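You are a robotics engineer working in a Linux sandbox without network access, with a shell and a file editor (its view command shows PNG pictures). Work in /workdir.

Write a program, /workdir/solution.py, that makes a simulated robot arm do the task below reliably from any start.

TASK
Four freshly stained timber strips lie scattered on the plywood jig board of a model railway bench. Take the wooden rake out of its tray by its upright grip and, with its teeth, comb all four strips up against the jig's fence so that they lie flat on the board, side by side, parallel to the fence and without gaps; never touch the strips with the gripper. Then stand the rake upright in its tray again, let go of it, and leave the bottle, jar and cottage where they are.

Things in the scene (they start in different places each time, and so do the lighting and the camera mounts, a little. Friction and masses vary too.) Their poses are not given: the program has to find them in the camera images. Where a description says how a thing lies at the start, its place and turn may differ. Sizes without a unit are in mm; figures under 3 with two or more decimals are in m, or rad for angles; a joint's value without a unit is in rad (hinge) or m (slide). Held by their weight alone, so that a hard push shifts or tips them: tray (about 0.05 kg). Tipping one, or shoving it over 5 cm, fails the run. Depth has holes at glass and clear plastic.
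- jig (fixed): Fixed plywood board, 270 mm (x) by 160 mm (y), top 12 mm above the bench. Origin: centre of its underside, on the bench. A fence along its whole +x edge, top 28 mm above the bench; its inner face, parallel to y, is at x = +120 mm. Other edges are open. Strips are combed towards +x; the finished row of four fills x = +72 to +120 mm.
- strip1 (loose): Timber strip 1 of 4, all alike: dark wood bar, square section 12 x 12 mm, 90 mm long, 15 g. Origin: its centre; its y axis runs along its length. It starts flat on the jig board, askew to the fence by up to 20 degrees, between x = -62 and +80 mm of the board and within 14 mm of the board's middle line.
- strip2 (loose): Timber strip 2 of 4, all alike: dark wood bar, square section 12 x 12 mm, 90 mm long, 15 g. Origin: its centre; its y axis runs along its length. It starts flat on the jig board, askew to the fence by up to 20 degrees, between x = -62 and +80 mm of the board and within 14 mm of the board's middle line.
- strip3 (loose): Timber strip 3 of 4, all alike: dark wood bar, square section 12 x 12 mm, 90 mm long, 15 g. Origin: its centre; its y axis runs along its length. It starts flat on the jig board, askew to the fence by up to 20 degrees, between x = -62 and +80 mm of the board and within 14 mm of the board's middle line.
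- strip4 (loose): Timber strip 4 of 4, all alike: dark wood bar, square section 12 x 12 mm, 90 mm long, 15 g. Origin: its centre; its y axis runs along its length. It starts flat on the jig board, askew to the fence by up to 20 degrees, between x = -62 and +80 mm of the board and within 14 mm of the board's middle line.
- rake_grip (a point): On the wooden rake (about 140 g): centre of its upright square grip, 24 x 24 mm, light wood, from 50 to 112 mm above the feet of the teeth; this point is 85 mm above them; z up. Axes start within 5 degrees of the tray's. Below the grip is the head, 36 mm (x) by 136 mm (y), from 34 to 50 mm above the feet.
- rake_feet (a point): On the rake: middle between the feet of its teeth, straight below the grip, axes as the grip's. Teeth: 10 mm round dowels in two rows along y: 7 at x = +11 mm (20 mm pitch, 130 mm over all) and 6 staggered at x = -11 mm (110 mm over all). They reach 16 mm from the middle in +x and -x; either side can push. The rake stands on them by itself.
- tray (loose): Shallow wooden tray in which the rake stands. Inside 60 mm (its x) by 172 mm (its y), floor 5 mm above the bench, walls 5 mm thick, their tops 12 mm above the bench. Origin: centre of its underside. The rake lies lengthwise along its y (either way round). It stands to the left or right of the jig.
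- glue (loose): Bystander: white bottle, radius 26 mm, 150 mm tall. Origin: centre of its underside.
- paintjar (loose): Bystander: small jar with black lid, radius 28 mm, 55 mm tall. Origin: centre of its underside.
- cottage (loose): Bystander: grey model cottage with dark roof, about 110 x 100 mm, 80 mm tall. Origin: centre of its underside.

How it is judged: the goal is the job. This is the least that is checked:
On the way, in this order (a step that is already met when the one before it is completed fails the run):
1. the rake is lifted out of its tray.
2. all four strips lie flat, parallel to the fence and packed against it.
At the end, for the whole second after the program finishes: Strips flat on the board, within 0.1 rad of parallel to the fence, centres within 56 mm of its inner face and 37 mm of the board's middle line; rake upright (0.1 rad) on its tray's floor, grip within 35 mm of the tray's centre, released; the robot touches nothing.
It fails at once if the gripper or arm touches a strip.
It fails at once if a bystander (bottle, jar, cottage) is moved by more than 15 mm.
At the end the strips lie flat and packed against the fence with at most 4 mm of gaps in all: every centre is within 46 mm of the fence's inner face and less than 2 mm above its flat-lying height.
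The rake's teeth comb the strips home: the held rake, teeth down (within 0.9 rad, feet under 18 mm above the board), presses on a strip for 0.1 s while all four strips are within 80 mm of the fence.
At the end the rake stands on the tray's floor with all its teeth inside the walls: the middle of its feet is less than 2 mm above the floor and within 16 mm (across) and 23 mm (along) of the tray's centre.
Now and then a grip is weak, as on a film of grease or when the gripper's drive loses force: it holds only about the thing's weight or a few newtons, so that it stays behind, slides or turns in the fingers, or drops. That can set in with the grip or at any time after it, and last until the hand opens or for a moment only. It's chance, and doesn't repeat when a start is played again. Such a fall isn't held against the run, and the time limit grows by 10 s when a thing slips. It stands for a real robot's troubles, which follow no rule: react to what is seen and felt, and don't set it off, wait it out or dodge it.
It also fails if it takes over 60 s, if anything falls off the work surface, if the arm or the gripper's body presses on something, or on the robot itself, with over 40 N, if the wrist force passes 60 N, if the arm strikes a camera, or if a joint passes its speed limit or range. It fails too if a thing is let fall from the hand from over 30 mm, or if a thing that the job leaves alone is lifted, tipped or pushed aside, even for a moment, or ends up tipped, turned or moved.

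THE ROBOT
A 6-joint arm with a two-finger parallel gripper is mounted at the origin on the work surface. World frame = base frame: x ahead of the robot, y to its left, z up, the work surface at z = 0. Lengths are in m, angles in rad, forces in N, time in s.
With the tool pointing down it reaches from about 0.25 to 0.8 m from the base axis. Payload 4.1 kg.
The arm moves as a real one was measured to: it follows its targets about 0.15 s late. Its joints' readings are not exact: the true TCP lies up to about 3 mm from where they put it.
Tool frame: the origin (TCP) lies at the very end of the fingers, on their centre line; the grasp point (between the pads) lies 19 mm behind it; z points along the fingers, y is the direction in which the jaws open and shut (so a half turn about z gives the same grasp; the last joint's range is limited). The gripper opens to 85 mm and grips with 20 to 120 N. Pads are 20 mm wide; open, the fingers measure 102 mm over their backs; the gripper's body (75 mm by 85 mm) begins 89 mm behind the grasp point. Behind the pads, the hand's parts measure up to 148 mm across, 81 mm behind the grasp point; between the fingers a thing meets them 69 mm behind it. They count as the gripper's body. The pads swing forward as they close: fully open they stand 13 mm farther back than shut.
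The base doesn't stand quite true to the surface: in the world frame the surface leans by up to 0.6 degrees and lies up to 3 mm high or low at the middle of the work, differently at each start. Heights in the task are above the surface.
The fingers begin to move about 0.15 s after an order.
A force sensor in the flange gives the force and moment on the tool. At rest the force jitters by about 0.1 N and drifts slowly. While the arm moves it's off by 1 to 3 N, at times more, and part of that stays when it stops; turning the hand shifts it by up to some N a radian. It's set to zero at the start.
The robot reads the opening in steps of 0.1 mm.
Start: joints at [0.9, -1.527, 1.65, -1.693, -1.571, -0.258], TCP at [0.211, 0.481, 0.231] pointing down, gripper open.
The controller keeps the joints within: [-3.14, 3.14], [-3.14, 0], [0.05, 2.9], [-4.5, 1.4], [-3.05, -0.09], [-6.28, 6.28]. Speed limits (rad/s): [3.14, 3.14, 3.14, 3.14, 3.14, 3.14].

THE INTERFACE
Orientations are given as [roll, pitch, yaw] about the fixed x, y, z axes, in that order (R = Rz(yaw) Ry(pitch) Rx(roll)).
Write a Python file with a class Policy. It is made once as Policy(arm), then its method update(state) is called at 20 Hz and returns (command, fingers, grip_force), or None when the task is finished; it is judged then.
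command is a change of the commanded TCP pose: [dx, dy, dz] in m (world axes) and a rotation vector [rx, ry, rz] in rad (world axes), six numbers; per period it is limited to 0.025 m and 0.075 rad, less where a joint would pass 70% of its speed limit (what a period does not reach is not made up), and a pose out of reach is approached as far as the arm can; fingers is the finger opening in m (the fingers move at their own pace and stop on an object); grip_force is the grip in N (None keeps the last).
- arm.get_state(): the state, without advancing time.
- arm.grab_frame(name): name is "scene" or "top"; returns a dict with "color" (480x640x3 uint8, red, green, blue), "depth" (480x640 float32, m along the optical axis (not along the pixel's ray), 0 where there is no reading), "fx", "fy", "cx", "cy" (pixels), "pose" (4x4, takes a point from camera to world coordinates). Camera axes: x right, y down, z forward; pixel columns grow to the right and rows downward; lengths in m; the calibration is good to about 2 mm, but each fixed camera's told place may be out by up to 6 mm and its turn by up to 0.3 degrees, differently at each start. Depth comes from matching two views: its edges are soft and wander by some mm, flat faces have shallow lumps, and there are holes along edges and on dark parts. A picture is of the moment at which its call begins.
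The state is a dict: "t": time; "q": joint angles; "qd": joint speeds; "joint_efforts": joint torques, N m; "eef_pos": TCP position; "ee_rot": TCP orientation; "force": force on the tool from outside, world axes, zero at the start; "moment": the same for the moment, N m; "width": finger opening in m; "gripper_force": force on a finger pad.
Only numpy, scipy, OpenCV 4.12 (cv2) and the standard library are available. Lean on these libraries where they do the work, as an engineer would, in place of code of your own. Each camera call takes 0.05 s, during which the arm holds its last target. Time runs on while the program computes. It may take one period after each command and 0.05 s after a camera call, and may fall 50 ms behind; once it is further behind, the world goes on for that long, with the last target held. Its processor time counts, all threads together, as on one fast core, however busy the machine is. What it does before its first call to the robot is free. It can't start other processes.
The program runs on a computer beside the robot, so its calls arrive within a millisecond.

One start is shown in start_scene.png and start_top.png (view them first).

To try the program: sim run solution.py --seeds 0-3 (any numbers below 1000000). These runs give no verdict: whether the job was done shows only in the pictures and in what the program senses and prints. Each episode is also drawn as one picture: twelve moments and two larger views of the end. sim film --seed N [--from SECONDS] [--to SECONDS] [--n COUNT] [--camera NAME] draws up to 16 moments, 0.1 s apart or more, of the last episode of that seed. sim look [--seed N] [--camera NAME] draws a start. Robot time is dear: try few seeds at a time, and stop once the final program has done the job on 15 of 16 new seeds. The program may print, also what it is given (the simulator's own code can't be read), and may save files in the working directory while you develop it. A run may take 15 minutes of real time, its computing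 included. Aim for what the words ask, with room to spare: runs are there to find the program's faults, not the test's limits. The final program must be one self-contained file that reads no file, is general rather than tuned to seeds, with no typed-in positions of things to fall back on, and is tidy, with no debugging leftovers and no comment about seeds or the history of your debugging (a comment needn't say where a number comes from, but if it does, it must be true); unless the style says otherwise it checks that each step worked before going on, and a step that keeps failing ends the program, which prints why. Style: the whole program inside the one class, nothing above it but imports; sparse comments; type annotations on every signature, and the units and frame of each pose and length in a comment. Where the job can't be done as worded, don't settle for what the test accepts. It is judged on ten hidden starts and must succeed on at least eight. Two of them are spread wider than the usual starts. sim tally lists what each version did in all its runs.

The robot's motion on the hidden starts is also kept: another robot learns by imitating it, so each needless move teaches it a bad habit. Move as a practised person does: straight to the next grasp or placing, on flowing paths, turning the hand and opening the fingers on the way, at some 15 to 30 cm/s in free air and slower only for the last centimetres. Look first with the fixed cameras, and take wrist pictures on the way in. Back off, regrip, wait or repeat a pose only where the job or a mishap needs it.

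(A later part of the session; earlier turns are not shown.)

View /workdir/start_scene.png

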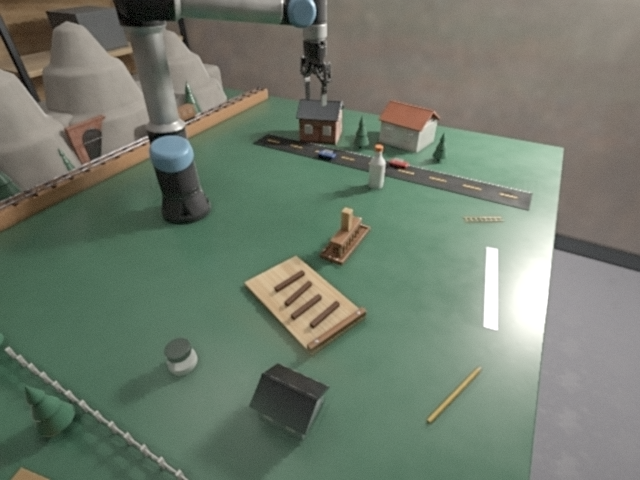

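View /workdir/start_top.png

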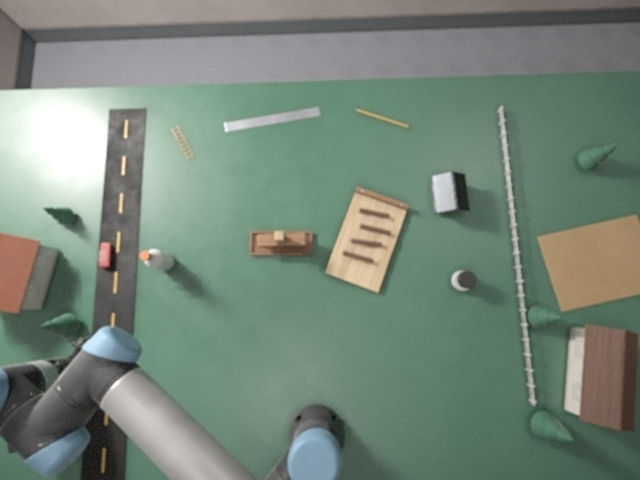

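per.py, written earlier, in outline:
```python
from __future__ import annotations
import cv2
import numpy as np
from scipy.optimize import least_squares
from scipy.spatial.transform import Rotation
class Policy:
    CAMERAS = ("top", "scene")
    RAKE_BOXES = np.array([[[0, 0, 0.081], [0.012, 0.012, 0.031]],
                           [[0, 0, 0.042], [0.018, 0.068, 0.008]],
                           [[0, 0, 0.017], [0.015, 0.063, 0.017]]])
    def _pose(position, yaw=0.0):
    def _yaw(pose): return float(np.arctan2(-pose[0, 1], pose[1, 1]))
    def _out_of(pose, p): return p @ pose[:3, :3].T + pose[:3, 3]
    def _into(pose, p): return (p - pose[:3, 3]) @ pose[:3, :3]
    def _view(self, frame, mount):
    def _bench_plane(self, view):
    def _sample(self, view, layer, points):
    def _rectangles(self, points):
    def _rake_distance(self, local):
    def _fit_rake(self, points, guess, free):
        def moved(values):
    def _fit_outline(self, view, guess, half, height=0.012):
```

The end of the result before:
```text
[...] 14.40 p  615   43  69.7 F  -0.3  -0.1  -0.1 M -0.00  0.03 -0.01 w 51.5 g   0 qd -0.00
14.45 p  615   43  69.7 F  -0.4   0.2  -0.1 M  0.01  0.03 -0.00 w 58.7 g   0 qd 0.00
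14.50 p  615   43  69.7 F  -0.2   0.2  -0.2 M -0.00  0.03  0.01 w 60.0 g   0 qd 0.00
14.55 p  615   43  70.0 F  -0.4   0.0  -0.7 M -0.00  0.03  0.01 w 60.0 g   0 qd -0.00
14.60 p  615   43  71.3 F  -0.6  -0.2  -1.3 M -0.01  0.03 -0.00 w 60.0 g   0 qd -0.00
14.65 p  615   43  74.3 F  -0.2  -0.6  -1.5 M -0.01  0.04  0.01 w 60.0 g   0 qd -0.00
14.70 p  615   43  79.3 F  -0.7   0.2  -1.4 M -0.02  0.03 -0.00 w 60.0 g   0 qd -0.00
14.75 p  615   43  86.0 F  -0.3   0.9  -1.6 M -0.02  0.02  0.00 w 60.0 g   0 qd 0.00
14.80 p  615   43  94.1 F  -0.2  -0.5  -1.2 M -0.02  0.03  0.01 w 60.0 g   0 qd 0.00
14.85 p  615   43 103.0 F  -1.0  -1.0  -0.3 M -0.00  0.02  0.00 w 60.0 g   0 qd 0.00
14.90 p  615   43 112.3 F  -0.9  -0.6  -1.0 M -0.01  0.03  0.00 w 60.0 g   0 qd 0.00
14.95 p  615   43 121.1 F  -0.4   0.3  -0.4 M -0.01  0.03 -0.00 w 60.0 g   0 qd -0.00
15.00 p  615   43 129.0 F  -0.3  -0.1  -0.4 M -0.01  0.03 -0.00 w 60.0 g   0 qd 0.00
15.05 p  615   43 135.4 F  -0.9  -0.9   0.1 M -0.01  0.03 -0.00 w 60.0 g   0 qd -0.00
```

```bash
cd /workdir; cat > v3.py <<'E'
import pickle,numpy as np,time,cv2
from per import *
np.set_printoptions(precision=3,suppress=True,linewidth=200)
D=pickle.load(open('data/r82500.pkl','rb'));p=Policy()
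G=np.array([[0,1,0,0],[1,0,0,0],[0,0,-1,.066],[0,0,0,1.]])
sh=lambda T:np.r_[T[:3,3]*1e3,Rotation.from_matrix(T[:3,:3]).as_euler('xyz',True)].round(1)
I=[]
for t,n,h,f in D['frames']:
    if n!='scene':continue
    t0=time.process_time();v=p._view(f,D['mounts'][n]);rake=h@np.linalg.inv(G);t1=time.process_time()
    w=v['points'][v['wood']];l=p._into(rake,w);w=w[(w[:,2]>.033)&(l[:,2]>.03)&(p._rake_distance(l)<.02)];w=w[::max(1,len(w)//300)]
    R,s=p._fit_rake(w,rake,list(range(6)));print(round(t,2),sh(np.linalg.inv(rake)@R),round(s,2),len(w),round(t1-t0,3),round(time.process_time()-t1,3))
    c=p._into(v['pose'],rake[:3,3]);u=(v['fx']*c[0]/c[2]+v['cx'],v['fy']*c[1]/c[2]+v['cy']-15)
    I.append(cv2.resize(cv2.getRectSubPix(f['color'],(120,120),u)[:,:,::-1],None,fx=4,fy=4,interpolation=2))
I=[I[0],I[1],I[-5],I[-4],I[-3],I[-1]]
cv2.imwrite('pics/z.png',np.vstack([np.hstack(I[:3]),np.hstack(I[3:])]))
cv2.imwrite('pics/e.png',np.hstack([cv2.imread(f'pics/film_12_{i}.png')[675:,600:] for i in range(3)]))
E
OMP_NUM_THREADS=1 python3 v3.py
```

View /workdir/pics/z.png

View /workdir/pics/e.png

```text
4.95 [ 0.7 -1.2  0.2 -0.7  2.2 -1.5] 0.82 368 0.014 0.018
5.4 [2.1 1.5 0.4 1.2 1.2 1.6] 0.84 369 0.009 0.013
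5.4 [ 2.4  2.1  3.5  1.4  1.8 -0.7] 0.84 374 0.005 0.011
5.55 [ 1.9 -0.1  0.   0.6  1.6  0.7] 0.85 375 0.005 0.018
5.65 [ 1.9  1.7  0.9  1.1  1.4 -1. ] 0.86 377 0.005 0.017
5.75 [ 0.8  1.6  1.1  1.2  3.  -0.7] 0.86 383 0.005 0.017
5.85 [ 1.5  1.3  0.5  1.   2.4 -1.1] 0.84 379 0.005 0.016
5.95 [ 0.8  2.6 -0.9  1.2  2.6  0.7] 0.86 384 0.006 0.015
6.05 [ 0.6  2.7  0.6  1.1  2.8 -0.2] 0.84 405 0.005 0.013
6.15 [1.1 3.9 0.2 1.9 1.7 1. ] 0.83 388 0.005 0.014
6.25 [-0.5  2.4  0.8  1.2  4.7 -0.8] 0.81 429 0.006 0.015
6.35 [-1.6  1.9  1.7  0.6  4.7  0.9] 0.86 416 0.006 0.012
6.45 [-1.1  2.   0.9  1.7  4.2  0.9] 0.86 426 0.006 0.013
6.55 [-0.7  2.6  1.2  1.   3.8  0.1] 0.83 416 0.005 0.013
6.65 [-1.8  3.   0.9  1.1  5.1  0.8] 0.83 412 0.006 0.013
6.75 [-0.5  2.6  1.3  0.3  4.4 -2. ] 0.83 424 0.008 0.013
6.85 [ 0.2  2.1  1.6  1.3  3.  -0.7] 0.88 419 0.006 0.017
6.95 [0.9 2.4 1.5 1.2 1.9 0.8] 0.88 420 0.008 0.014
7.05 [0.6 0.7 1.9 1.  2.8 1.3] 0.88 447 0.007 0.016
7.15 [ 1.1 -0.8  1.1 -0.1  2.2  0.1] 0.88 424 0.007 0.014
7.25 [-0.4 -0.2  1.4  0.3  2.6  0.3] 0.89 418 0.006 0.012
7.95 [-0.6 -0.7  1.9 -0.   4.1 -1.6] 0.86 442 0.006 0.012
10.85 [-3.6  1.1  2.4  0.8  4.8 -0.4] 0.81 321 0.005 0.013
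11.5 [-2.   2.8  1.8  2.1  4.1 -0.5] 0.84 329 0.007 0.012
12.85 [ 0.8  0.5  0.9  1.5  2.8 -0.6] 0.83 381 0.006 0.013
15.05 [  5.   -5.4  -0.8  10.5 -13.3  -6.5] 0.72 85 0.008 0.014
```

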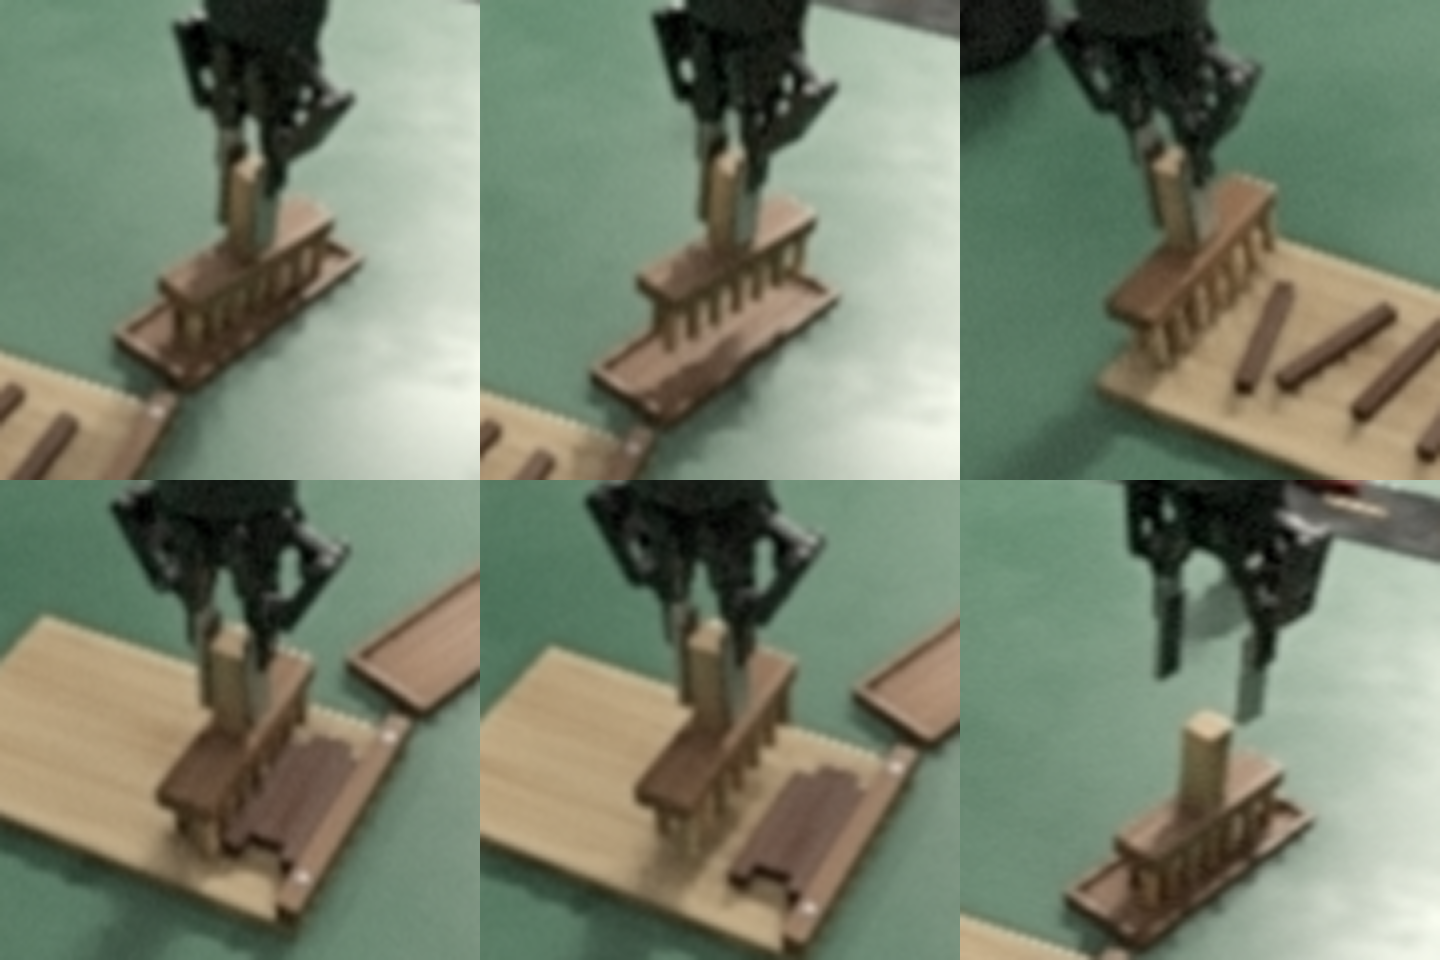

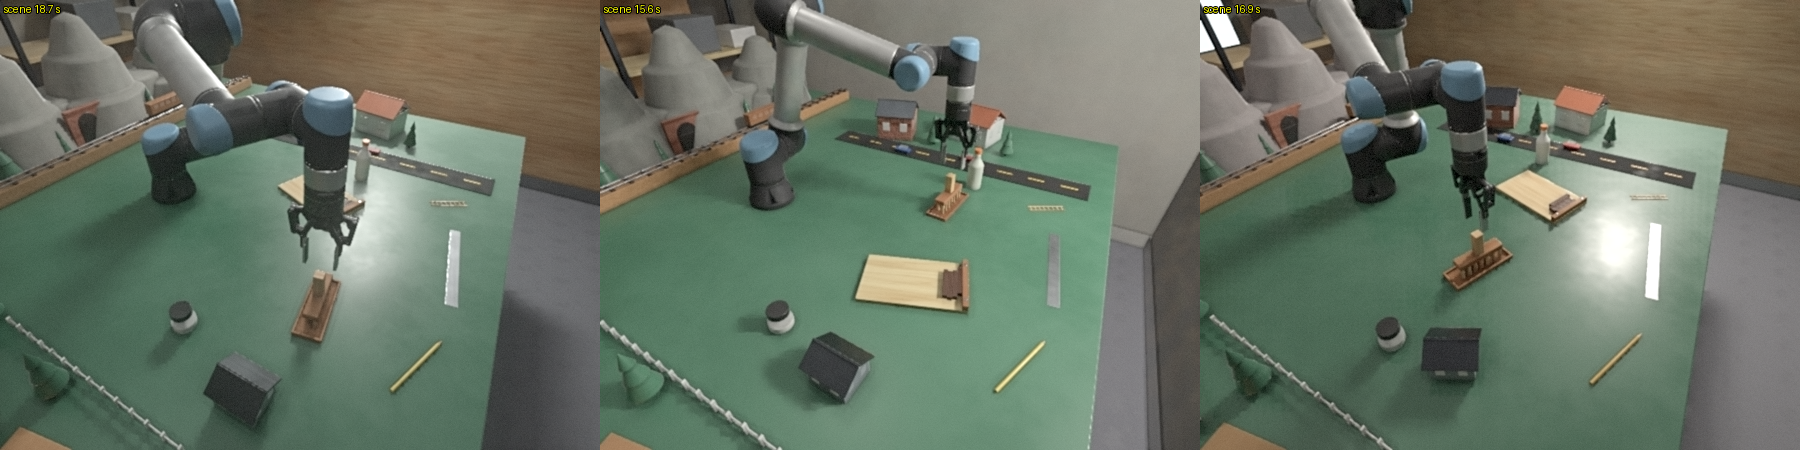

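```bash
cd /workdir; cat > solution.py <<'E'
from collections.abc import Callable, Generator, Iterator, Sequence
from typing import Any

import cv2
import numpy as np
from numpy.typing import ArrayLike
from scipy.optimize import least_squares
from scipy.spatial import cKDTree
from scipy.spatial.transform import Rotation


class Policy:
    """Takes the rake, combs the strips against the fence and stands the rake in its tray again."""

    # Units: m, rad, s, N, N m. Poses are 4x4 matrices. Poses, points and heights are in the bench
    # frame (the world frame levelled to the measured bench top) unless a comment says otherwise.
    # The rake frame has its origin between the feet of the teeth, y along the head and z up.

    PERIOD = 0.05  # s
    ACCELERATION = 0.6  # m/s^2
    GRIP_FORCE = 28.0  # N
    OPEN, CAGE = 0.06, 0.042  # finger openings, m; CAGE frees the grip but keeps it from toppling
    BOARD_TOP, STRIP_TOP, FENCE_TOP = 0.012, 0.024, 0.028  # m above the bench
    TRAY_FLOOR, TRAY_RIM = 0.005, 0.012  # m above the bench
    LIFT_HEIGHT, CARRY_HEIGHT, COMB_HEIGHT = 0.06, 0.039, 0.015  # the feet above the bench, m
    JIG_HALF, TRAY_HALF = (0.135, 0.08), (0.035, 0.091)  # m along their own x and y
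    FENCE_X, ROW_X, HOME_X = 0.12, 0.072, 0.056  # m, jig frame: fence, back of the row, rake behind it
    # Centres and half sizes of the grip, head and teeth: m, rake frame.
    RAKE_BOXES = np.array([[[0, 0, 0.081], [0.012, 0.012, 0.031]],
                           [[0, 0, 0.042], [0.018, 0.068, 0.008]],
                           [[0, 0, 0.017], [0.015, 0.063, 0.017]]])
    # TCP pose, m, rake frame. The jaws shut along x, so that the pads' faces carry the push.
    TOP_GRASP = np.array([[0, 1, 0, 0], [1, 0, 0, 0], [0, 0, -1, 0.06], [0, 0, 0, 1]])

    Steps = Generator[np.ndarray, None, Any]  # yields one TCP step (m, rad, world axes) per period

    class Mishap(Exception):
        """The rake has to be taken hold of again."""

    class Failure(Exception):
        """The job cannot go on."""

    def __init__(self, arm: Any) -> None:
        self.arm = arm
        self.state: dict = {}
        self.bench = np.eye(4)  # world frame
        self.mounts: dict[str, np.ndarray] = {}  # camera poses
        self.jig = self.tray = self.rake = np.eye(4)
        self.strips = self.obstacles = np.empty((0, 3))  # surface points
        self.goal = np.eye(4)  # TCP pose once all running strokes have ended
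        self.strokes: list[dict] = []
        self.grasp = self.TOP_GRASP
        self.sags: list[float] = []  # how far the lowest foot was seen to hang below its place, m
        self.opening = self.OPEN
        self.rest_load = np.zeros(6)  # N and N m, world axes
        self.job = self._job()

    def update(self, state: dict) -> tuple[np.ndarray, float, float] | None:
        self.state = state
        try:
            step = next(self.job, None)
        except self.Failure as reason:
            print(f"Giving up: {reason}.")
            return None
        return None if step is None else (step, self.opening, self.GRIP_FORCE)

    # ---- The job ----

    def _job(self) -> Steps:
        self._survey()
        self.goal = self._hand()
        packed, around_grip, passes_left = False, False, 3
        for _ in range(6):
            try:
                yield from self._take_rake(around_grip)
                while not packed and passes_left and self.grasp is self.TOP_GRASP:
                    packed = yield from self._comb()
                    passes_left -= 1
                yield from self._stow_rake()
                around_grip = False
            except self.Mishap as mishap:
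                print(f"{self.state['t']:.1f} s: {mishap}.")
                around_grip = yield from self._recover()
                continue
            if packed:
                print("Done: the strips are packed and the rake is in its tray.")
                return
            if not passes_left:
                raise self.Failure("the strips would not pack against the fence")
        raise self.Failure("too many mishaps with the rake")

    def _take_rake(self, around_grip: bool) -> Steps:
        if self.rake[2, 2] > 0.7:
            self.grasp = self.TOP_GRASP
            self.rake = self._nearer_way_round(self.rake)
        else:
            self.grasp = self._slanted_grasp()
        hand = self.rake @ self.grasp
        if not around_grip:
            self.opening = self.OPEN
            yield from self._move(hand @ self._pose([0, 0, -0.125]), 0.28, lead=0.5)
        yield from self._move(hand, 0.2, lead=0.1, watch=self._watch_load)
        self.opening = 0.0
        yield from self._wait(0.25)
        for _ in range(15):
            width = self.state["width"]
            yield from self._tick()
            if abs(width - self.state["width"]) < 0.0005:
                break
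        self.sags = []
        self._watch_grip()

    def _comb(self) -> Steps:
        # x and y are in m in the jig frame.
        strips = self._into(self.jig, self.strips)
        rear = strips[:, 0].min()
        lane = np.clip((strips[:, 1].min() + strips[:, 1].max()) / 2, -0.03, 0.03)
        x, y, z = self._into(self.jig, self.rake[:3, 3])
        if -0.15 < x < rear and abs(y - lane) < 0.02 and z < self.COMB_HEIGHT + 0.005:
            yield from self._move(self.jig @ self._pose([x, lane, self.COMB_HEIGHT]) @ self.grasp, 0.1, lead=0.05)
        else:
            x = rear - 0.031
            yield from self._carry(self.jig @ self._pose([x, lane, self.COMB_HEIGHT]), self.LIFT_HEIGHT)

        forward = self.jig[:3, 0]
        sweep = max(self.HOME_X - 0.009 - x, 0.0)
        blocked = yield from self._shift(forward * sweep, 0.15, lead=0.15, watch=self._watch_push)
        if not blocked:
            blocked = yield from self._shift(forward * 0.024, 0.018, watch=self._watch_push)
        yield from self._wait(0.15)
        self._watch_grip()
        view = self._look("scene")
        self._check_seat(view)
        self._find_strips([view])
        packed = blocked and self._row_is_packed()
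        if not packed:
            print(f"{self.state['t']:.1f} s: the strips are not packed yet.")
        yield from self._shift(-forward * 0.01, 0.1, lead=0.1)
        self.rake = self.goal @ np.linalg.inv(self.grasp)
        return packed

    def _row_is_packed(self) -> bool:
        # Lengths are in m in the jig frame.
        strips = self._into(self.jig, self.strips)
        stop = self._into(self.jig, (self.rake[:3, 3] + self._held_rake()[:3, 3]) / 2)[0]
        in_row = ((strips[:, 0] > self.ROW_X - 0.008) & (abs(strips[:, 1]) < 0.082)
                  & (strips[:, 2] < self.STRIP_TOP + 0.007))
        return bool(abs(stop - self.HOME_X) < 0.008 and in_row.mean() > 0.93)

    def _stow_rake(self) -> Steps:
        place = self._nearer_way_round(self.tray @ self._pose([0, 0, self.TRAY_FLOOR + 0.003]))
        yield from self._carry(place, self.CARRY_HEIGHT)
        hanging = self._load()[2]
        yield from self._shift([0, 0, -0.005], 0.015, watch=lambda: self._load()[2] > hanging + 2.5)
        self.opening = self.OPEN
        yield from self._wait(0.25)
        yield from self._shift(-self.goal[:3, 2] * 0.08, 0.2)
        if self.state["width"] < self.CAGE:
            raise self.Failure("the fingers did not open")
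        self.rake = place
        self._find_rake([self._look("scene")])
        offset = self._into(self.tray, self.rake[:3, 3]) - [0, 0, self.TRAY_FLOOR]  # m, tray frame
        if (abs(offset) > [0.015, 0.022, 0.004]).any() or self.rake[2, 2] < np.cos(0.16):
            raise self.Mishap("the rake does not stand on the tray's floor")

    def _carry(self, place: np.ndarray, lift_height: float) -> Steps:
        """Takes the held rake in one arc to the pose `place`, watching it all the way."""
        start = self.goal @ np.linalg.inv(self.grasp)
        height = self._clear_height(start, place)
        rise = max(height, lift_height) - start[2, 3]
        above = self._pose([0, 0, height - place[2, 3]]) @ place
        yield from self._shift([0, 0, rise], 0.18, lead=0.25, watch=self._watch_rake)
        yield from self._move(above @ self.grasp, 0.22, lead=0.25, watch=self._watch_rake)
        allowance = max(np.median(self.sags[-5:] or [0.0]) - 0.002, 0.0)
        yield from self._shift([0, 0, place[2, 3] + allowance - height], 0.12, lead=0.12, watch=self._watch_rake)

    def _recover(self) -> Steps:
        """Lets go of the rake and finds it again. Returns whether its grip is still between the fingers."""
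        self._halt()
        yield from self._wait(0.2)
        around_grip = False
        holding = self.opening == 0 and self.state["width"] > 0.012
        if holding and self._track_rake(self._look("scene")):
            if self.rake[2, 2] > 0.7:
                yield from self._set_down()
            self.opening = self.CAGE
            yield from self._wait(0.5)
            around_grip = self.grasp is self.TOP_GRASP and self._track_rake(self._look("scene"))
        if not around_grip:
            self.opening = self.OPEN
            yield from self._wait(0.25)
            yield from self._shift([0, 0, max(0.18 - self.goal[2, 3], 0.0)], 0.25)
        views = [self._look(name) for name in self.mounts]
        for reach in (0.035, 0.012):
            self.tray = self._fit_outline(views, self.tray, self.TRAY_HALF, reach)
        if not around_grip:
            self._find_rake(views)
        self._find_strips(views)
        self.rest_load += self._load()
        return around_grip

    def _set_down(self) -> Steps:
        level = self._pose(self.rake[:3, 3], self._yaw(self.rake))
        level[2, 3] = min(level[2, 3], self._ground_height(level) + 0.002)
        hanging = self._load()[2]
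        yield from self._move(level @ np.linalg.inv(self.rake) @ self._hand(), 0.06,
                              watch=lambda: self._load()[2] > hanging + 5)

    def _nearer_way_round(self, rake: np.ndarray) -> np.ndarray:
        """Of a rake pose and its half turn, the one whose jaw axis is nearer the present one."""
        return max((rake, rake @ self._pose([0, 0, 0], np.pi)),
                   key=lambda pose: (pose @ self.grasp)[:3, 1] @ self.goal[:3, 1])

    def _slanted_grasp(self) -> np.ndarray:
        """TCP pose (m, rake frame) that clears the bench both on a fallen rake and once it is stood up."""
        up = np.sign(self.rake[2, 0])
        approach = np.array([-up, 0, -1]) / np.sqrt(2)
        jaws = np.array([0, np.copysign(1, self.rake[:3, 1] @ self.goal[:3, 1]), 0])
        grasp = self._pose([-0.004 * up, 0, 0.078])
        grasp[:3, :3] = np.c_[np.cross(jaws, approach), jaws, approach]
        return grasp

    def _clear_height(self, start: np.ndarray, end: np.ndarray) -> float:
        """Height of the feet (m) that clears everything between two rake poses."""
        height = self.CARRY_HEIGHT if self.grasp is self.TOP_GRASP else self.LIFT_HEIGHT
        turn = (self._yaw(end) - self._yaw(start) + np.pi) % (2 * np.pi) - np.pi
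        for share in np.linspace(0, 1, 20):
            pose = self._pose((1 - share) * start[:3, 3] + share * end[:3, 3], self._yaw(start) + share * turn)
            swept = (abs(self._into(pose, self.obstacles)[:, :2]) < [0.032, 0.08]).all(1)
            if swept.sum() > 3:
                height = max(height, self.obstacles[swept, 2].max() + 0.025)
        return height

    def _ground_height(self, rake: np.ndarray) -> float:
        """Height (m) of the highest thing under the teeth of an upright rake."""
        feet = self._out_of(rake, np.mgrid[-0.013:0.013:2j, -0.06:0.06:13j, 0:1].reshape(3, -1).T)
        on_jig, in_tray = self._into(self.jig, feet)[:, :2], abs(self._into(self.tray, feet)[:, :2])
        over_board, over_tray = (abs(on_jig) < self.JIG_HALF).all(1), (in_tray < self.TRAY_HALF).all(1)
        over_strip = cKDTree(self.strips[:, :2]).query(feet[:, :2])[0] < 0.004
        return np.select([over_board & (on_jig[:, 0] > self.FENCE_X), over_strip, over_board,
                          over_tray & (in_tray + 0.005 > self.TRAY_HALF).any(1), over_tray],
                         [self.FENCE_TOP, self.STRIP_TOP, self.BOARD_TOP, self.TRAY_RIM, self.TRAY_FLOOR]).max()

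    # ---- Watches: called before each step; one that returns True ends the move ----

    def _watch_load(self) -> None:
        if np.linalg.norm(self._load()[:3]) > 25:
            raise self.Mishap("the hand met something in its way")

    def _watch_grip(self) -> None:
        if abs(self.state["width"] - 0.0235) > 0.004 or self.state["gripper_force"] < 0.3 * self.GRIP_FORCE:
            raise self.Mishap("the fingers have no firm hold of the rake")

    def _watch_rake(self) -> None:
        self._watch_grip()
        self._watch_load()
        self._check_seat(self._look("scene"))

    def _watch_push(self) -> bool:
        self._watch_grip()
        load = self._load()
        if load[2] > 5:  # the teeth scrape the board
            self._start_stroke(self._pose([0, 0, 0.0005]) @ self.goal, 0.05)
        # About 0.33 m below the sensor, a push on the teeth shows more cleanly as a moment than as a force.
        resistance = load[3:] @ self.jig[:3, 1] / 0.33
        return resistance > 3.5 + np.clip(load[2], 0, 10)

    def _check_seat(self, view: dict) -> None:
        if not self._track_rake(view):
            return
        slip = np.linalg.inv(self._held_rake()) @ self.rake  # m, rake frame
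        self.sags.append(0.06 * abs(slip[2, 1]) - slip[2, 3])
        limit = 0.007 if self.grasp is self.TOP_GRASP else 0.015
        if np.mean([0.0, *self.sags][-2:]) > limit or abs(slip[1, 3]) > limit + 0.01:
            raise self.Mishap("the rake slipped in the fingers")

    def _load(self) -> np.ndarray:
        return np.r_[self.state["force"], self.state["moment"]] - self.rest_load

    # ---- Motion: smooth straight strokes, overlapped in time to round the corners ----

    def _move(self, goal: np.ndarray, speed: float, lead: float = 0.0,
              watch: Callable[[], bool | None] | None = None) -> Steps:
        """Moves the TCP to `goal` at `speed` (m/s), handing over `lead` s early. Returns whether `watch` ended it."""
        stroke = self._start_stroke(goal, speed)
        span = self.PERIOD * (2 if watch == self._watch_rake else 1)  # a picture takes a period of its own
        while stroke["time"] + (span / 2 if lead else 0) < stroke["duration"] - lead:
            if watch and watch():
                self._halt()
                return True
            yield from self._tick(span)
        return False

    def _shift(self, offset: ArrayLike, speed: float, lead: float = 0.0,
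               watch: Callable[[], bool | None] | None = None) -> Steps:
        return (yield from self._move(self._pose(offset) @ self.goal, speed, lead, watch))

    def _wait(self, duration: float) -> Steps:
        for _ in range(round(duration / self.PERIOD)):
            yield from self._tick()

    def _start_stroke(self, goal: np.ndarray, speed: float) -> dict:
        offset = goal[:3, 3] - self.goal[:3, 3]
        turn = Rotation.from_matrix(goal[:3, :3] @ self.goal[:3, :3].T).as_rotvec()
        length = max(np.linalg.norm(offset), 0.32 * np.linalg.norm(turn), 1e-6)  # m; a radian counts as 0.32 m
        ramp = min(speed / self.ACCELERATION, np.sqrt(length / self.ACCELERATION))
        self.strokes.append({"twist": np.r_[offset, turn], "time": 0.0, "ramp": ramp,
                             "duration": max(length / speed, ramp) + ramp})
        self.goal = goal
        return self.strokes[-1]

    def _target(self) -> np.ndarray:
        """The commanded TCP pose: the goal, less what the strokes have still to cover."""
        pose = self.goal.copy()
        for stroke in reversed(self.strokes):
            ramp, cruise = stroke["ramp"], stroke["duration"] - stroke["ramp"]
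            times = np.maximum(stroke["time"] - np.array([0, cruise]), 0)
            ramping = np.minimum(times, ramp)
            gained, braked = times - ramping / 2 - ramp * np.sin(np.pi * ramping / ramp) / (2 * np.pi)
            rest = stroke["twist"] * (1 - (gained - braked) / cruise)
            pose[:3, 3] -= rest[:3]
            pose[:3, :3] = Rotation.from_rotvec(-rest[3:]).as_matrix() @ pose[:3, :3]
        return pose

    def _tick(self, span: float = PERIOD) -> Steps:
        before = self.bench @ self._target()
        for stroke in self.strokes:
            stroke["time"] += span
        self.strokes = [stroke for stroke in self.strokes if stroke["time"] < stroke["duration"]]
        after = self.bench @ self._target()
        yield np.r_[after[:3, 3] - before[:3, 3], Rotation.from_matrix(after[:3, :3] @ before[:3, :3].T).as_rotvec()]

    def _halt(self) -> None:
        self.goal, self.strokes = self._target(), []

    def _hand(self) -> np.ndarray:
        pose = self._pose(self.state["eef_pos"])
        pose[:3, :3] = Rotation.from_euler("xyz", self.state["ee_rot"]).as_matrix()
        return np.linalg.inv(self.bench) @ pose

    def _held_rake(self) -> np.ndarray:
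        return self._hand() @ np.linalg.inv(self.grasp)

    # ---- Perception ----

    def _survey(self) -> None:
        frames = {name: self.arm.grab_frame(name) for name in ("top", "scene")}
        self._level_cameras(frames)
        top, scene = (self._view(frame, self.mounts[name]) for name, frame in frames.items())
        rake, jig = self._spot_rake_and_jig(top["wood"])
        tray = self._pose([0, 0, -self.TRAY_FLOOR]) @ rake
        fits = []
        for view in (top, scene):
            points = view["wood"][view["wood"][:, 2] > 0.035]
            points = points[self._rake_distance(self._into(rake, points)) < 0.02]
            fits.append(np.array([self._fit_outline([view], jig, self.JIG_HALF),
                                  self._fit_outline([view], tray, self.TRAY_HALF),
                                  self._fit_rake(points, rake, [0, 1, 5])[0]]))
        # Neither camera's told place is exact, so each is moved halfway to where the other sees things.
        halfway = self._pose(np.median((fits[1] - fits[0])[:, :3, 3], axis=0) / 2)
        self.mounts = {"top": halfway @ top["pose"], "scene": np.linalg.inv(halfway) @ scene["pose"]}
        self.jig, self.tray = halfway @ fits[0][:2]
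        self.rake = self._pose((fits[0][2] + fits[1][2])[:3, 3] / 2, self._yaw(fits[0][2] + fits[1][2] + self.tray))

        top = self._view(frames["top"], self.mounts["top"])
        tall = top["points"][(top["points"][:, 2] > 0.04) & (top["points"][:, 2] < 0.17)]
        self.obstacles = tall[self._rake_distance(self._into(self.rake, tall)) > 0.025]
        self._find_strips([top])
        if not len(self.strips):
            raise self.Failure("no strips are seen on the jig")

    def _level_cameras(self, frames: dict[str, dict]) -> None:
        """Sets the bench frame and corrects each camera's pose so that it sees the bench at z = 0."""
        planes = {name: self._bench_plane(self._view(frame, frame["pose"])) for name, frame in frames.items()}
        middle, up = np.mean(list(planes.values()), axis=0)
        middle[2] = np.clip(middle[2], -0.003, 0.003)  # m, world frame: the base's mounting tolerance
        self.bench = self._pose([0, 0, middle @ up / up[2]])
        self.bench[:3, :3] = Rotation.align_vectors(up, [0, 0, 1])[0].as_matrix()
        for name, (centre, normal) in planes.items():
            mount = frames[name]["pose"].copy()
            height = (mount[:3, 3] - centre) @ normal
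            mount[:3, :3] = Rotation.align_vectors(up, normal)[0].as_matrix() @ mount[:3, :3]
            self.mounts[name] = np.linalg.inv(self.bench) @ mount
            self.mounts[name][2, 3] = height

    @staticmethod
    def _bench_plane(view: dict) -> tuple[np.ndarray, np.ndarray]:
        """A point (m) on the bench and its upward normal, world frame."""
        points = view["points"][::7].astype(float)
        inliers = points = points[(points[:, 2] < 0.03) & (abs(points[:, 1]) < 0.5)]
        for _ in range(6):
            centre = inliers.mean(0)
            normal = np.linalg.eigh(np.cov(inliers.T))[1][:, 0]
            gap = abs((points - centre) @ normal)
            inliers = points[gap < 3 * np.median(gap)]
        return centre, normal * np.sign(normal[2])

    def _look(self, name: str) -> dict:
        return self._view(self.arm.grab_frame(name), self.mounts[name])

    @staticmethod
    def _view(frame: dict, mount: np.ndarray) -> dict:
        """A frame with its points within the arm's reach (m, in the frame that `mount` is given in)."""
        depth = frame["depth"]
        rows, cols = np.indices(depth.shape, np.float32, sparse=True)
        right, down = (cols - frame["cx"]) / frame["fx"], (rows - frame["cy"]) / frame["fy"]
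        cloud = cv2.transform(np.dstack([right * depth, down * depth, depth]), mount[:3])
        x, y, z = cv2.split(cloud)
        red, green, blue = cv2.split(frame["color"].astype(np.float32))
        warmth, light = 2 * red - green - blue, red + green + blue
        near = (depth > 0) & (x > 0.15) & (cv2.magnitude(x, y) < 0.95) & (z > -0.03) & (z < 0.32)
        wood = near & (warmth > 0.04 * light)
        return {**frame, "pose": mount, "warmth": warmth, "points": cloud[near],
                "wood": cloud[wood], "wood_light": light[wood]}

    def _spot_rake_and_jig(self, wood: np.ndarray) -> tuple[np.ndarray, np.ndarray]:
        rake, _ = self._spot("rake", wood[wood[:, 2] > 0.042], (0.036, 0.136))
        rake[2, 3] = self.TRAY_FLOOR
        off_tray = (abs(self._into(rake, wood)[:, :2]) > np.add(self.TRAY_HALF, 0.012)).any(1)
        board, points = self._spot("jig", wood[off_tray & (wood[:, 2] > 0.006) & (wood[:, 2] < 0.036)], (0.16, 0.27))
        _, along, height = self._into(board, points).T
        fence_side = np.sign(height[along > 0.11].mean() - height[along < -0.11].mean())
        return rake, board @ self._pose([0, 0, 0], fence_side * np.pi / 2)

    def _spot(self, name: str, points: np.ndarray, size: tuple[float, float]) -> tuple[np.ndarray, np.ndarray]:
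        """Pose (y lengthwise) and points of the blob most like a rectangle of the given width and length (m)."""
        best, least = None, 0.06
        for blob in self._blobs(points):
            centre, sides, angle = cv2.minAreaRect(blob[:, :2].astype(np.float32))
            misfit = abs(np.sort(sides) - size).sum()
            if misfit < least:
                yaw = np.radians(angle) + (np.pi / 2 if sides[0] > sides[1] else 0)
                best, least = (self._pose([*centre, 0], yaw), blob), misfit
        if best is None:
            raise self.Failure(f"the {name} is not seen")
        return best

    @staticmethod
    def _blobs(points: np.ndarray) -> Iterator[np.ndarray]:
        cells = tuple(((points[:, :2] + [0, 1]) / 0.004).astype(int).T)  # 0.004 m cells, seen from above
        grid = np.zeros((250, 500), np.uint8)
        grid[cells] = 1
        for operation in (cv2.MORPH_CLOSE, cv2.MORPH_OPEN):
            grid = cv2.morphologyEx(grid, operation, np.ones((3, 3), np.uint8))
        labels = cv2.connectedComponents(grid)[1][cells]
        return (points[labels == label] for label in np.unique(labels[labels > 0]))

    def _fit_outline(self, views: list[dict], pose: np.ndarray, half: tuple[float, float],
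                     reach: float = 0.012) -> np.ndarray:
        """Fits the jig or tray (half sizes in m, its own frame) to colour edges within `reach` (m) of `pose`."""
        normals = np.repeat([[1, 0, 0], [-1, 0, 0], [0, 1, 0], [0, -1, 0]], 30, axis=0)
        along = np.tile(np.linspace(-0.85, 0.85, 30), 4)[:, None]
        outline = (normals + along * np.cross([0, 0, 1], normals)) * [*half, 0]
        motion = np.c_[normals[:, :2], np.cross(outline, normals)[:, 2]]
        for _ in range(3):
            found = [self._edge_offsets(view, pose, outline, normals, reach) for view in views]
            # The first rows keep whatever is hidden from moving.
            model = np.vstack([np.diag([0.5, 0.5, 0.05]), *(motion[seen] for seen, _ in found)])
            offsets = np.concatenate([np.zeros(3), *(offset for _, offset in found)])
            x, y, yaw = least_squares(lambda step: model @ step - offsets, np.zeros(3), lambda step: model.copy(),
                                      loss="soft_l1", f_scale=0.002, ftol=1e-4).x
            pose = pose @ self._pose([x, y, 0], yaw)
        return pose

    def _edge_offsets(self, view: dict, pose: np.ndarray, outline: np.ndarray, normals: np.ndarray,
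                      reach: float) -> tuple[np.ndarray, np.ndarray]:
        """Which outline points (m, frame of `pose`) show a wood-to-bench edge, and how far outward it lies (m)."""
        far_side = ((self._into(pose, view["pose"][:3, 3]) - outline) * normals).sum(1) < 0
        silhouette = outline + np.outer(far_side, [0, 0, self.BOARD_TOP])
        probes = silhouette[:, None] + np.linspace(-reach, reach, 25)[:, None] * normals[:, None]
        x, y, z = np.moveaxis(self._into(view["pose"], self._out_of(pose, probes)), 2, 0)
        pixels = np.dstack([view["fx"] * x / z + view["cx"], view["fy"] * y / z + view["cy"]]).astype(np.float32)
        warmth = cv2.remap(view["warmth"], pixels, None, cv2.INTER_LINEAR)
        depth = cv2.remap(view["depth"], pixels, None, cv2.INTER_NEAREST)
        hidden = ((depth > 0) & (depth < z - 0.035)).any(1)
        inner, outer = warmth[:, :5].mean(1), warmth[:, -4:].mean(1)
        seen = ~hidden & (inner > 5) & (outer < 15) & (inner - outer > 25)
        level = (warmth[seen] - outer[seen, None]) / (inner - outer)[seen, None]
        return seen, (2 * np.clip((level - 0.3) / 0.4, 0, 1).mean(1) - 1) * reach

    def _find_strips(self, views: list[dict]) -> None:
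        found = []
        for view in views:
            x, y, z = self._into(self.jig, view["wood"]).T  # m, jig frame
            board = (x > -self.JIG_HALF[0]) & (x < self.FENCE_X - 0.005) & (abs(y) < self.JIG_HALF[1]) & (z < 0.045)
            if board.any():
                dark = view["wood_light"] < 0.75 * np.percentile(view["wood_light"][board], 80)
                points = view["wood"][board & dark & (z > self.BOARD_TOP + 0.006)]
                found.extend(points[self._rake_distance(self._into(self.rake, points)) > 0.008])
        if len(found) > 40:
            points = np.array(found)
            solid = cKDTree(points).query_ball_point(points, 0.007, return_length=True) > 4
            if solid.any():
                self.strips = points[solid]

    def _track_rake(self, view: dict) -> bool:
        """Measures the rake between the fingers. Returns whether it was seen there."""
        guess = self._held_rake()
        points = view["wood"][view["wood"][:, 2] > self.FENCE_TOP + 0.005]
        points = points[(abs(self._into(guess, points)) < [0.035, 0.11, 0.13]).all(1)]
        _, y, z = self._into(guess, points).T  # m, rake frame
        wings = [z[abs(y - side) < 0.015] for side in (-0.04, 0.04)]
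        tops = [np.percentile(wing, 85) for wing in wings if len(wing) > 8]
        if not tops:
            return False
        guess = guess @ self._pose([0, 0, np.mean(tops) - 0.05])
        for _ in range(2):
            local = self._into(guess, points)
            head_and_grip = (local[:, 2] > 0.03) & (self._rake_distance(local) < 0.02)
            guess, score = self._fit_rake(points[head_and_grip], guess, [0, 1, 2, 3])
        if score > 0.6:
            self.rake = guess
        return score > 0.6

    def _find_rake(self, views: list[dict]) -> None:
        """Finds the free rake, standing or fallen, near where it was last seen."""
        points = np.vstack([view["wood"] for view in views])
        over_jig = (abs(self._into(self.jig, points)[:, :2]) < np.add(self.JIG_HALF, 0.008)).all(1)
        raised = points[:, 2] > np.where(over_jig, self.FENCE_TOP + 0.006, self.TRAY_RIM + 0.009)
        near = np.linalg.norm(points[:, :2] - self.rake[:2, 3], axis=1) < 0.25
        points = max(self._blobs(points[raised & near]), key=len, default=points[:0])
        if len(points) < 40:
            raise self.Failure("the rake is lost from sight")
        x, y = np.linalg.eigh(np.cov(points[:, :2].T))[1][:, 0]
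        middle = self._pose([*points[:, :2].mean(0), np.median(points[:, 2])], np.arctan2(y, x))
        fits = []
        for pitch, feet in ((0, [0, 0, -0.046]), (np.pi / 2, [-0.04, 0, -0.014]), (-np.pi / 2, [0.04, 0, -0.014])):
            guess = self._pose(feet)  # m, relative to the middle of the points
            guess[:3, :3] = Rotation.from_euler("y", pitch).as_matrix()
            fits.append(self._fit_rake(points, middle @ guess, range(6)))
        rake = max(fits, key=lambda fit: fit[1])[0]
        if rake[2, 2] > 0.7:  # depth is unreliable between standing teeth
            points = points[self._into(rake, points)[:, 2] > 0.03]
        self.rake, score = self._fit_rake(points, rake, range(6))
        if score < 0.5:
            raise self.Failure("the rake's pose cannot be made out")

    def _fit_rake(self, points: np.ndarray, guess: np.ndarray, free: Sequence[int]) -> tuple[np.ndarray, float]:
        """Rake pose fitted in the `free` ones of its x, y, z, roll, pitch, yaw, and the share of points it explains."""
        def moved(values: np.ndarray) -> np.ndarray:
            twist = np.zeros(6)
            twist[list(free)] = values
            step = self._pose(twist[:3])
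            step[:3, :3] = cv2.Rodrigues(twist[3:] / 0.05)[0]  # turns are arcs, m, at a radius of 0.05 m
            return guess @ step

        if len(points) < 40:
            return guess, 0.0
        points = points[::1 + len(points) // 400]
        fit = least_squares(lambda values: self._rake_distance(self._into(moved(values), points)), np.zeros(len(free)),
                            loss="soft_l1", f_scale=0.002, x_scale=0.005, ftol=1e-3, max_nfev=20)
        return moved(fit.x), float(np.mean(abs(fit.fun) < 0.004))

    def _rake_distance(self, points: np.ndarray) -> np.ndarray:
        """Signed distances (m) from the rake's surface of points given in the rake frame."""
        excess = abs(points[:, None] - self.RAKE_BOXES[:, 0]) - self.RAKE_BOXES[:, 1]
        return (np.linalg.norm(np.maximum(excess, 0), axis=2) + np.minimum(excess.max(2), 0)).min(1)

    # ---- Geometry ----

    @staticmethod
    def _pose(position: ArrayLike, yaw: float = 0.0) -> np.ndarray:
        pose = np.eye(4)
        pose[:3, :3] = Rotation.from_rotvec([0, 0, yaw]).as_matrix()
        pose[:3, 3] = position
        return pose

    @staticmethod
    def _yaw(pose: np.ndarray) -> float:
        return float(np.arctan2(-pose[0, 1], pose[1, 1]))

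    @staticmethod
    def _into(pose: np.ndarray, points: np.ndarray) -> np.ndarray:
        return (points - pose[:3, 3]) @ pose[:3, :3]

    @staticmethod
    def _out_of(pose: np.ndarray, points: np.ndarray) -> np.ndarray:
        return points @ pose[:3, :3].T + pose[:3, 3]
E
cat > harness.txt <<'E'

Base=Policy
np.set_printoptions(precision=1,suppress=True,linewidth=200)
def sh(T): return np.r_[T[:3,3]*1e3,Rotation.from_matrix(T[:3,:3]).as_euler('xyz',True)].round(1)
class Policy(Base):
    def __init__(s,arm): super().__init__(arm); s.log=[];s.tr=[];s.fr=[];s.tg=None;s.last=None
    def update(s,st):
        r=super().update(st)
        s.log.append(np.r_[st['t'],st['eef_pos'],st['force'],st['moment'],st['width'],st['gripper_force'],r[0] if r else np.zeros(6)])
        if r is None:
            import pickle
            k=int(abs(s.jig[:2,3].sum())*1e7)%100000
            T=np.array(s.tr);L=np.array(s.log)
            if len(T):
                ok=T[:,1]>0;print('key',k,'tracked',ok.sum(),'/',len(T),'min',T[ok,2:6].min(0),'max',T[ok,2:6].max(0),'maxsag %.1f'%(60*abs(np.radians(T[ok,5]))-T[ok,4]).max(),'step %.4f %.3f'%(np.linalg.norm(L[:,12:15],axis=1).max(),np.linalg.norm(L[:,15:],axis=1).max()),'Fz %.1f'%L[:,6].max())
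            for n in s.mounts: s.fr.append((st['t'],'end'+n,s.arm.grab_frame(n)))
            pickle.dump(dict(log=L,tr=T,fr=s.fr[-14:],jig=s.jig,tray=s.tray,mounts=s.mounts),open(f'/workdir/data/r{k}.pkl','wb'))
        return s.inject(st,r)
    def inject(s,st,r): return r
    def keep(s,tag,v): s.fr.append((s.state['t'],tag,{k:v[k] for k in 'color depth fx fy cx cy pose'.split()}))
    def _survey(s):
        super()._survey();l=s._into(s.jig,s.strips)*1e3;print('jig',sh(s.jig)[[0,1,5]],'tray',sh(s.tray)[[0,1,5]],'strips',l.min(0),l.max(0),len(l))
    def _track_rake(s,v):
        ok=super()._track_rake(v);s.last=v;s.tr.append(np.r_[s.state['t'],ok,sh(np.linalg.inv(s._held_rake())@s.rake)]);return ok
    def _row_is_packed(s):
        l=s._into(s.jig,s.strips)*1e3;s.keep('press',s.last)
        print('press t %.1f cam'%s.state['t'],s._into(s.jig,s.rake[:3,3])*1e3,'kin',s._into(s.jig,s._held_rake()[:3,3])*1e3,len(l),'out %.3f %.3f'%((l[:,0]<64).mean(),(l[:,2]>31).mean()),'y',np.percentile(l[:,1],[0,100]));return super()._row_is_packed()
    def _clear_height(s,a,b):
        h=super()._clear_height(a,b)
        if h>.04:print('height',h)
        return h
    def _find_rake(s,v):
        s.keep('find',v[-1]);super()._find_rake(v);print('rake in tray',sh(np.linalg.inv(s.tray)@s.rake))
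    def _recover(s):
        T=s.tray;r=yield from super()._recover();print('  recovered t %.1f'%s.state['t'],r,'rake',sh(s.rake),'tray moved',sh(np.linalg.inv(T)@s.tray)[[0,1,5]]);return r
E
cat solution.py harness.txt > dev.py; sim run dev.py --seeds 4-9
```

```text
seed 4: ran (15.31 s, 0.06 s of it while the program computed)
  peaks (forces smoothed over 0.04 s; joint_speed as a share of its limit): {'wrist_N': 28.35, 'joint_speed': 0.27}
  printed:
    jig [464.2 262.7 -19.4] tray [ 471.4 -234.   164.7] strips [-66.3 -54.   18. ] [83.2 50.7 28.1] 356
    press t 9.6 cam [54.5 -0.1 13.4] kin [59.7 -1.7 14.2] 176 out 0.000 0.000 y [-54.5  39. ]
    rake in tray [ 4.9  1.6  5.9  0.7 -1.8 -1.1]
    Done: the strips are packed and the rake is in its tray.
    key 69105 tracked 61 / 61 min [-6.4 -1.8 -1.1 -2. ] max [-2.7  4.6  2.5  1.7] maxsag 2.5 step 0.0220 0.003 Fz 29.6
seed 5: ran (13.22 s, 0.07 s of it while the program computed)
  peaks (forces smoothed over 0.04 s; joint_speed as a share of its limit): {'wrist_N': 22.72, 'joint_speed': 0.19}
  printed:
    jig [ 605.  -200.9  -10.1] tray [567.5 187.1 159.2] strips [-76.8 -41.4  18. ] [115.   56.1  28.9] 491
    press t 7.8 cam [59.5  7.3 14. ] kin [58.8  7.5 14.1] 544 out 0.000 0.000 y [-42.3  57.6]
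    rake in tray [-2.6 -2.5  4.5  0.2  0.8 -1.6]
    Done: the strips are packed and the rake is in its tray.
    key 41130 tracked 50 / 50 min [ 0.2 -2.1 -1.2 -0.7] max [4.8 3.6 1.2 2.1] maxsag 2.8 step 0.0220 0.010 Fz 23.8
seed 6: ran (14.12 s, 0.07 s of it while the program computed)
  peaks (forces smoothed over 0.04 s; joint_speed as a share of its limit): {'wrist_N': 20.33, 'joint_speed': 0.23}
  printed:
    jig [599.7 221.7  -5.6] tray [ 644.7 -162.5  172.1] strips [-73.2 -54.3  18. ] [91.  43.8 28.6] 312
    press t 8.9 cam [56.4 -5.2 12.9] kin [56.2 -5.3 14. ] 253 out 0.000 0.000 y [-64.   51.1]
    rake in tray [ 0.4 -1.   6.5 -0.4 -0.9  0.1]
    Done: the strips are packed and the rake is in its tray.
    key 14372 tracked 50 / 50 min [-0.9 -2.  -1.7 -1.2] max [ 2.6  4.1 16.   4.4] maxsag 4.6 step 0.0220 0.004 Fz 21.3
seed 7: ran (13.0 s, 0.05 s of it while the program computed)
  peaks (forces smoothed over 0.04 s; joint_speed as a share of its limit): {'wrist_N': 22.77, 'joint_speed': 0.29}
  printed:
    jig [ 562.2 -236.3  -12.4] tray [613.   95.2  14.7] strips [-84.1 -50.9  18. ] [88.4 45.8 30.6] 462
    press t 7.9 cam [56.8 -2.1 14.9] kin [57.1 -2.4 14.1] 622 out 0.000 0.000 y [-53.5  48.1]
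    rake in tray [  2.3  -0.1   7.4  -1.    3.5 174.8]
    Done: the strips are packed and the rake is in its tray.
    key 58940 tracked 46 / 46 min [-1.5 -3.3 -1.6 -2. ] max [ 1.4  6.9 20.7  5.3] maxsag 3.3 step 0.0220 0.030 Fz 24.1
seed 8: ran (14.6 s, 0.05 s of it while the program computed)
  peaks (forces smoothed over 0.04 s; joint_speed as a share of its limit): {'wrist_N': 25.7, 'joint_speed': 0.26}
  printed:
    jig [548.  212.1  13.2] tray [ 562.3 -225.6  173.7] strips [-80.7 -46.7  18. ] [86.3 50.7 30.8] 477
    press t 8.8 cam [57.3  2.6 13. ] kin [52.4  2.4 14. ] 104 out 0.000 0.000 y [-47.4  36.7]
    rake in tray [-5.3 -2.8  5.   0.1  0.7  0.3]
    Done: the strips are packed and the rake is in its tray.
    key 1601 tracked 56 / 56 min [ 4.  -6.9 -1.9 -2.7] max [ 7.8  7.1 15.5  4.7] maxsag 4.0 step 0.0220 0.018 Fz 26.0
seed 9: ran (17.7 s)
  peaks (forces smoothed over 0.04 s; joint_speed as a share of its limit): {'wrist_N': 23.0, 'joint_speed': 0.3}
  printed:
    jig [ 469.1 -238.1   12.6] tray [643.9 105.9  19.7] strips [-78.4 -48.7  18. ] [113.9  59.   29.5] 477
    press t 8.0 cam [45.6  8.5 30.3] kin [49.2  5.3 14.2] 868 out 0.066 0.006 y [-79.7  74.8]
    8.0 s: the strips are not packed yet.
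    press t 10.2 cam [44.6  2.8 14.9] kin [49.3 -2.4 14.3] 784 out 0.005 0.003 y [-79.8  75.2]
    10.2 s: the strips are not packed yet.
    press t 12.4 cam [45.   2.5 14.5] kin [49.3 -2.3 14.4] 764 out 0.000 0.003 y [-79.6  73.2]
    12.4 s: the strips are not packed yet.
    rake in tray [ -7.  -18.3   6.1  -1.7  -5.3 173.8]
    Giving up: the strips would not pack against the fence.
    key 10587 tracked 74 / 74 min [-5.9 -4.  -1.5 -5. ] max [-2.2  5.6 21.3  3.2] maxsag 2.8 step 0.0220 0.019 Fz 23.3
seed 4 drawn, picture: /workdir/pics/film_18_4.png
seed 5 drawn, picture: /workdir/pics/film_18_5.png
seed 6 drawn, picture: /workdir/pics/film_18_6.png
seed 7 drawn, picture: /workdir/pics/film_18_7.png
seed 8 drawn, picture: /workdir/pics/film_18_8.png
seed 9 drawn, picture: /workdir/pics/film_18_9.png
6 run
```

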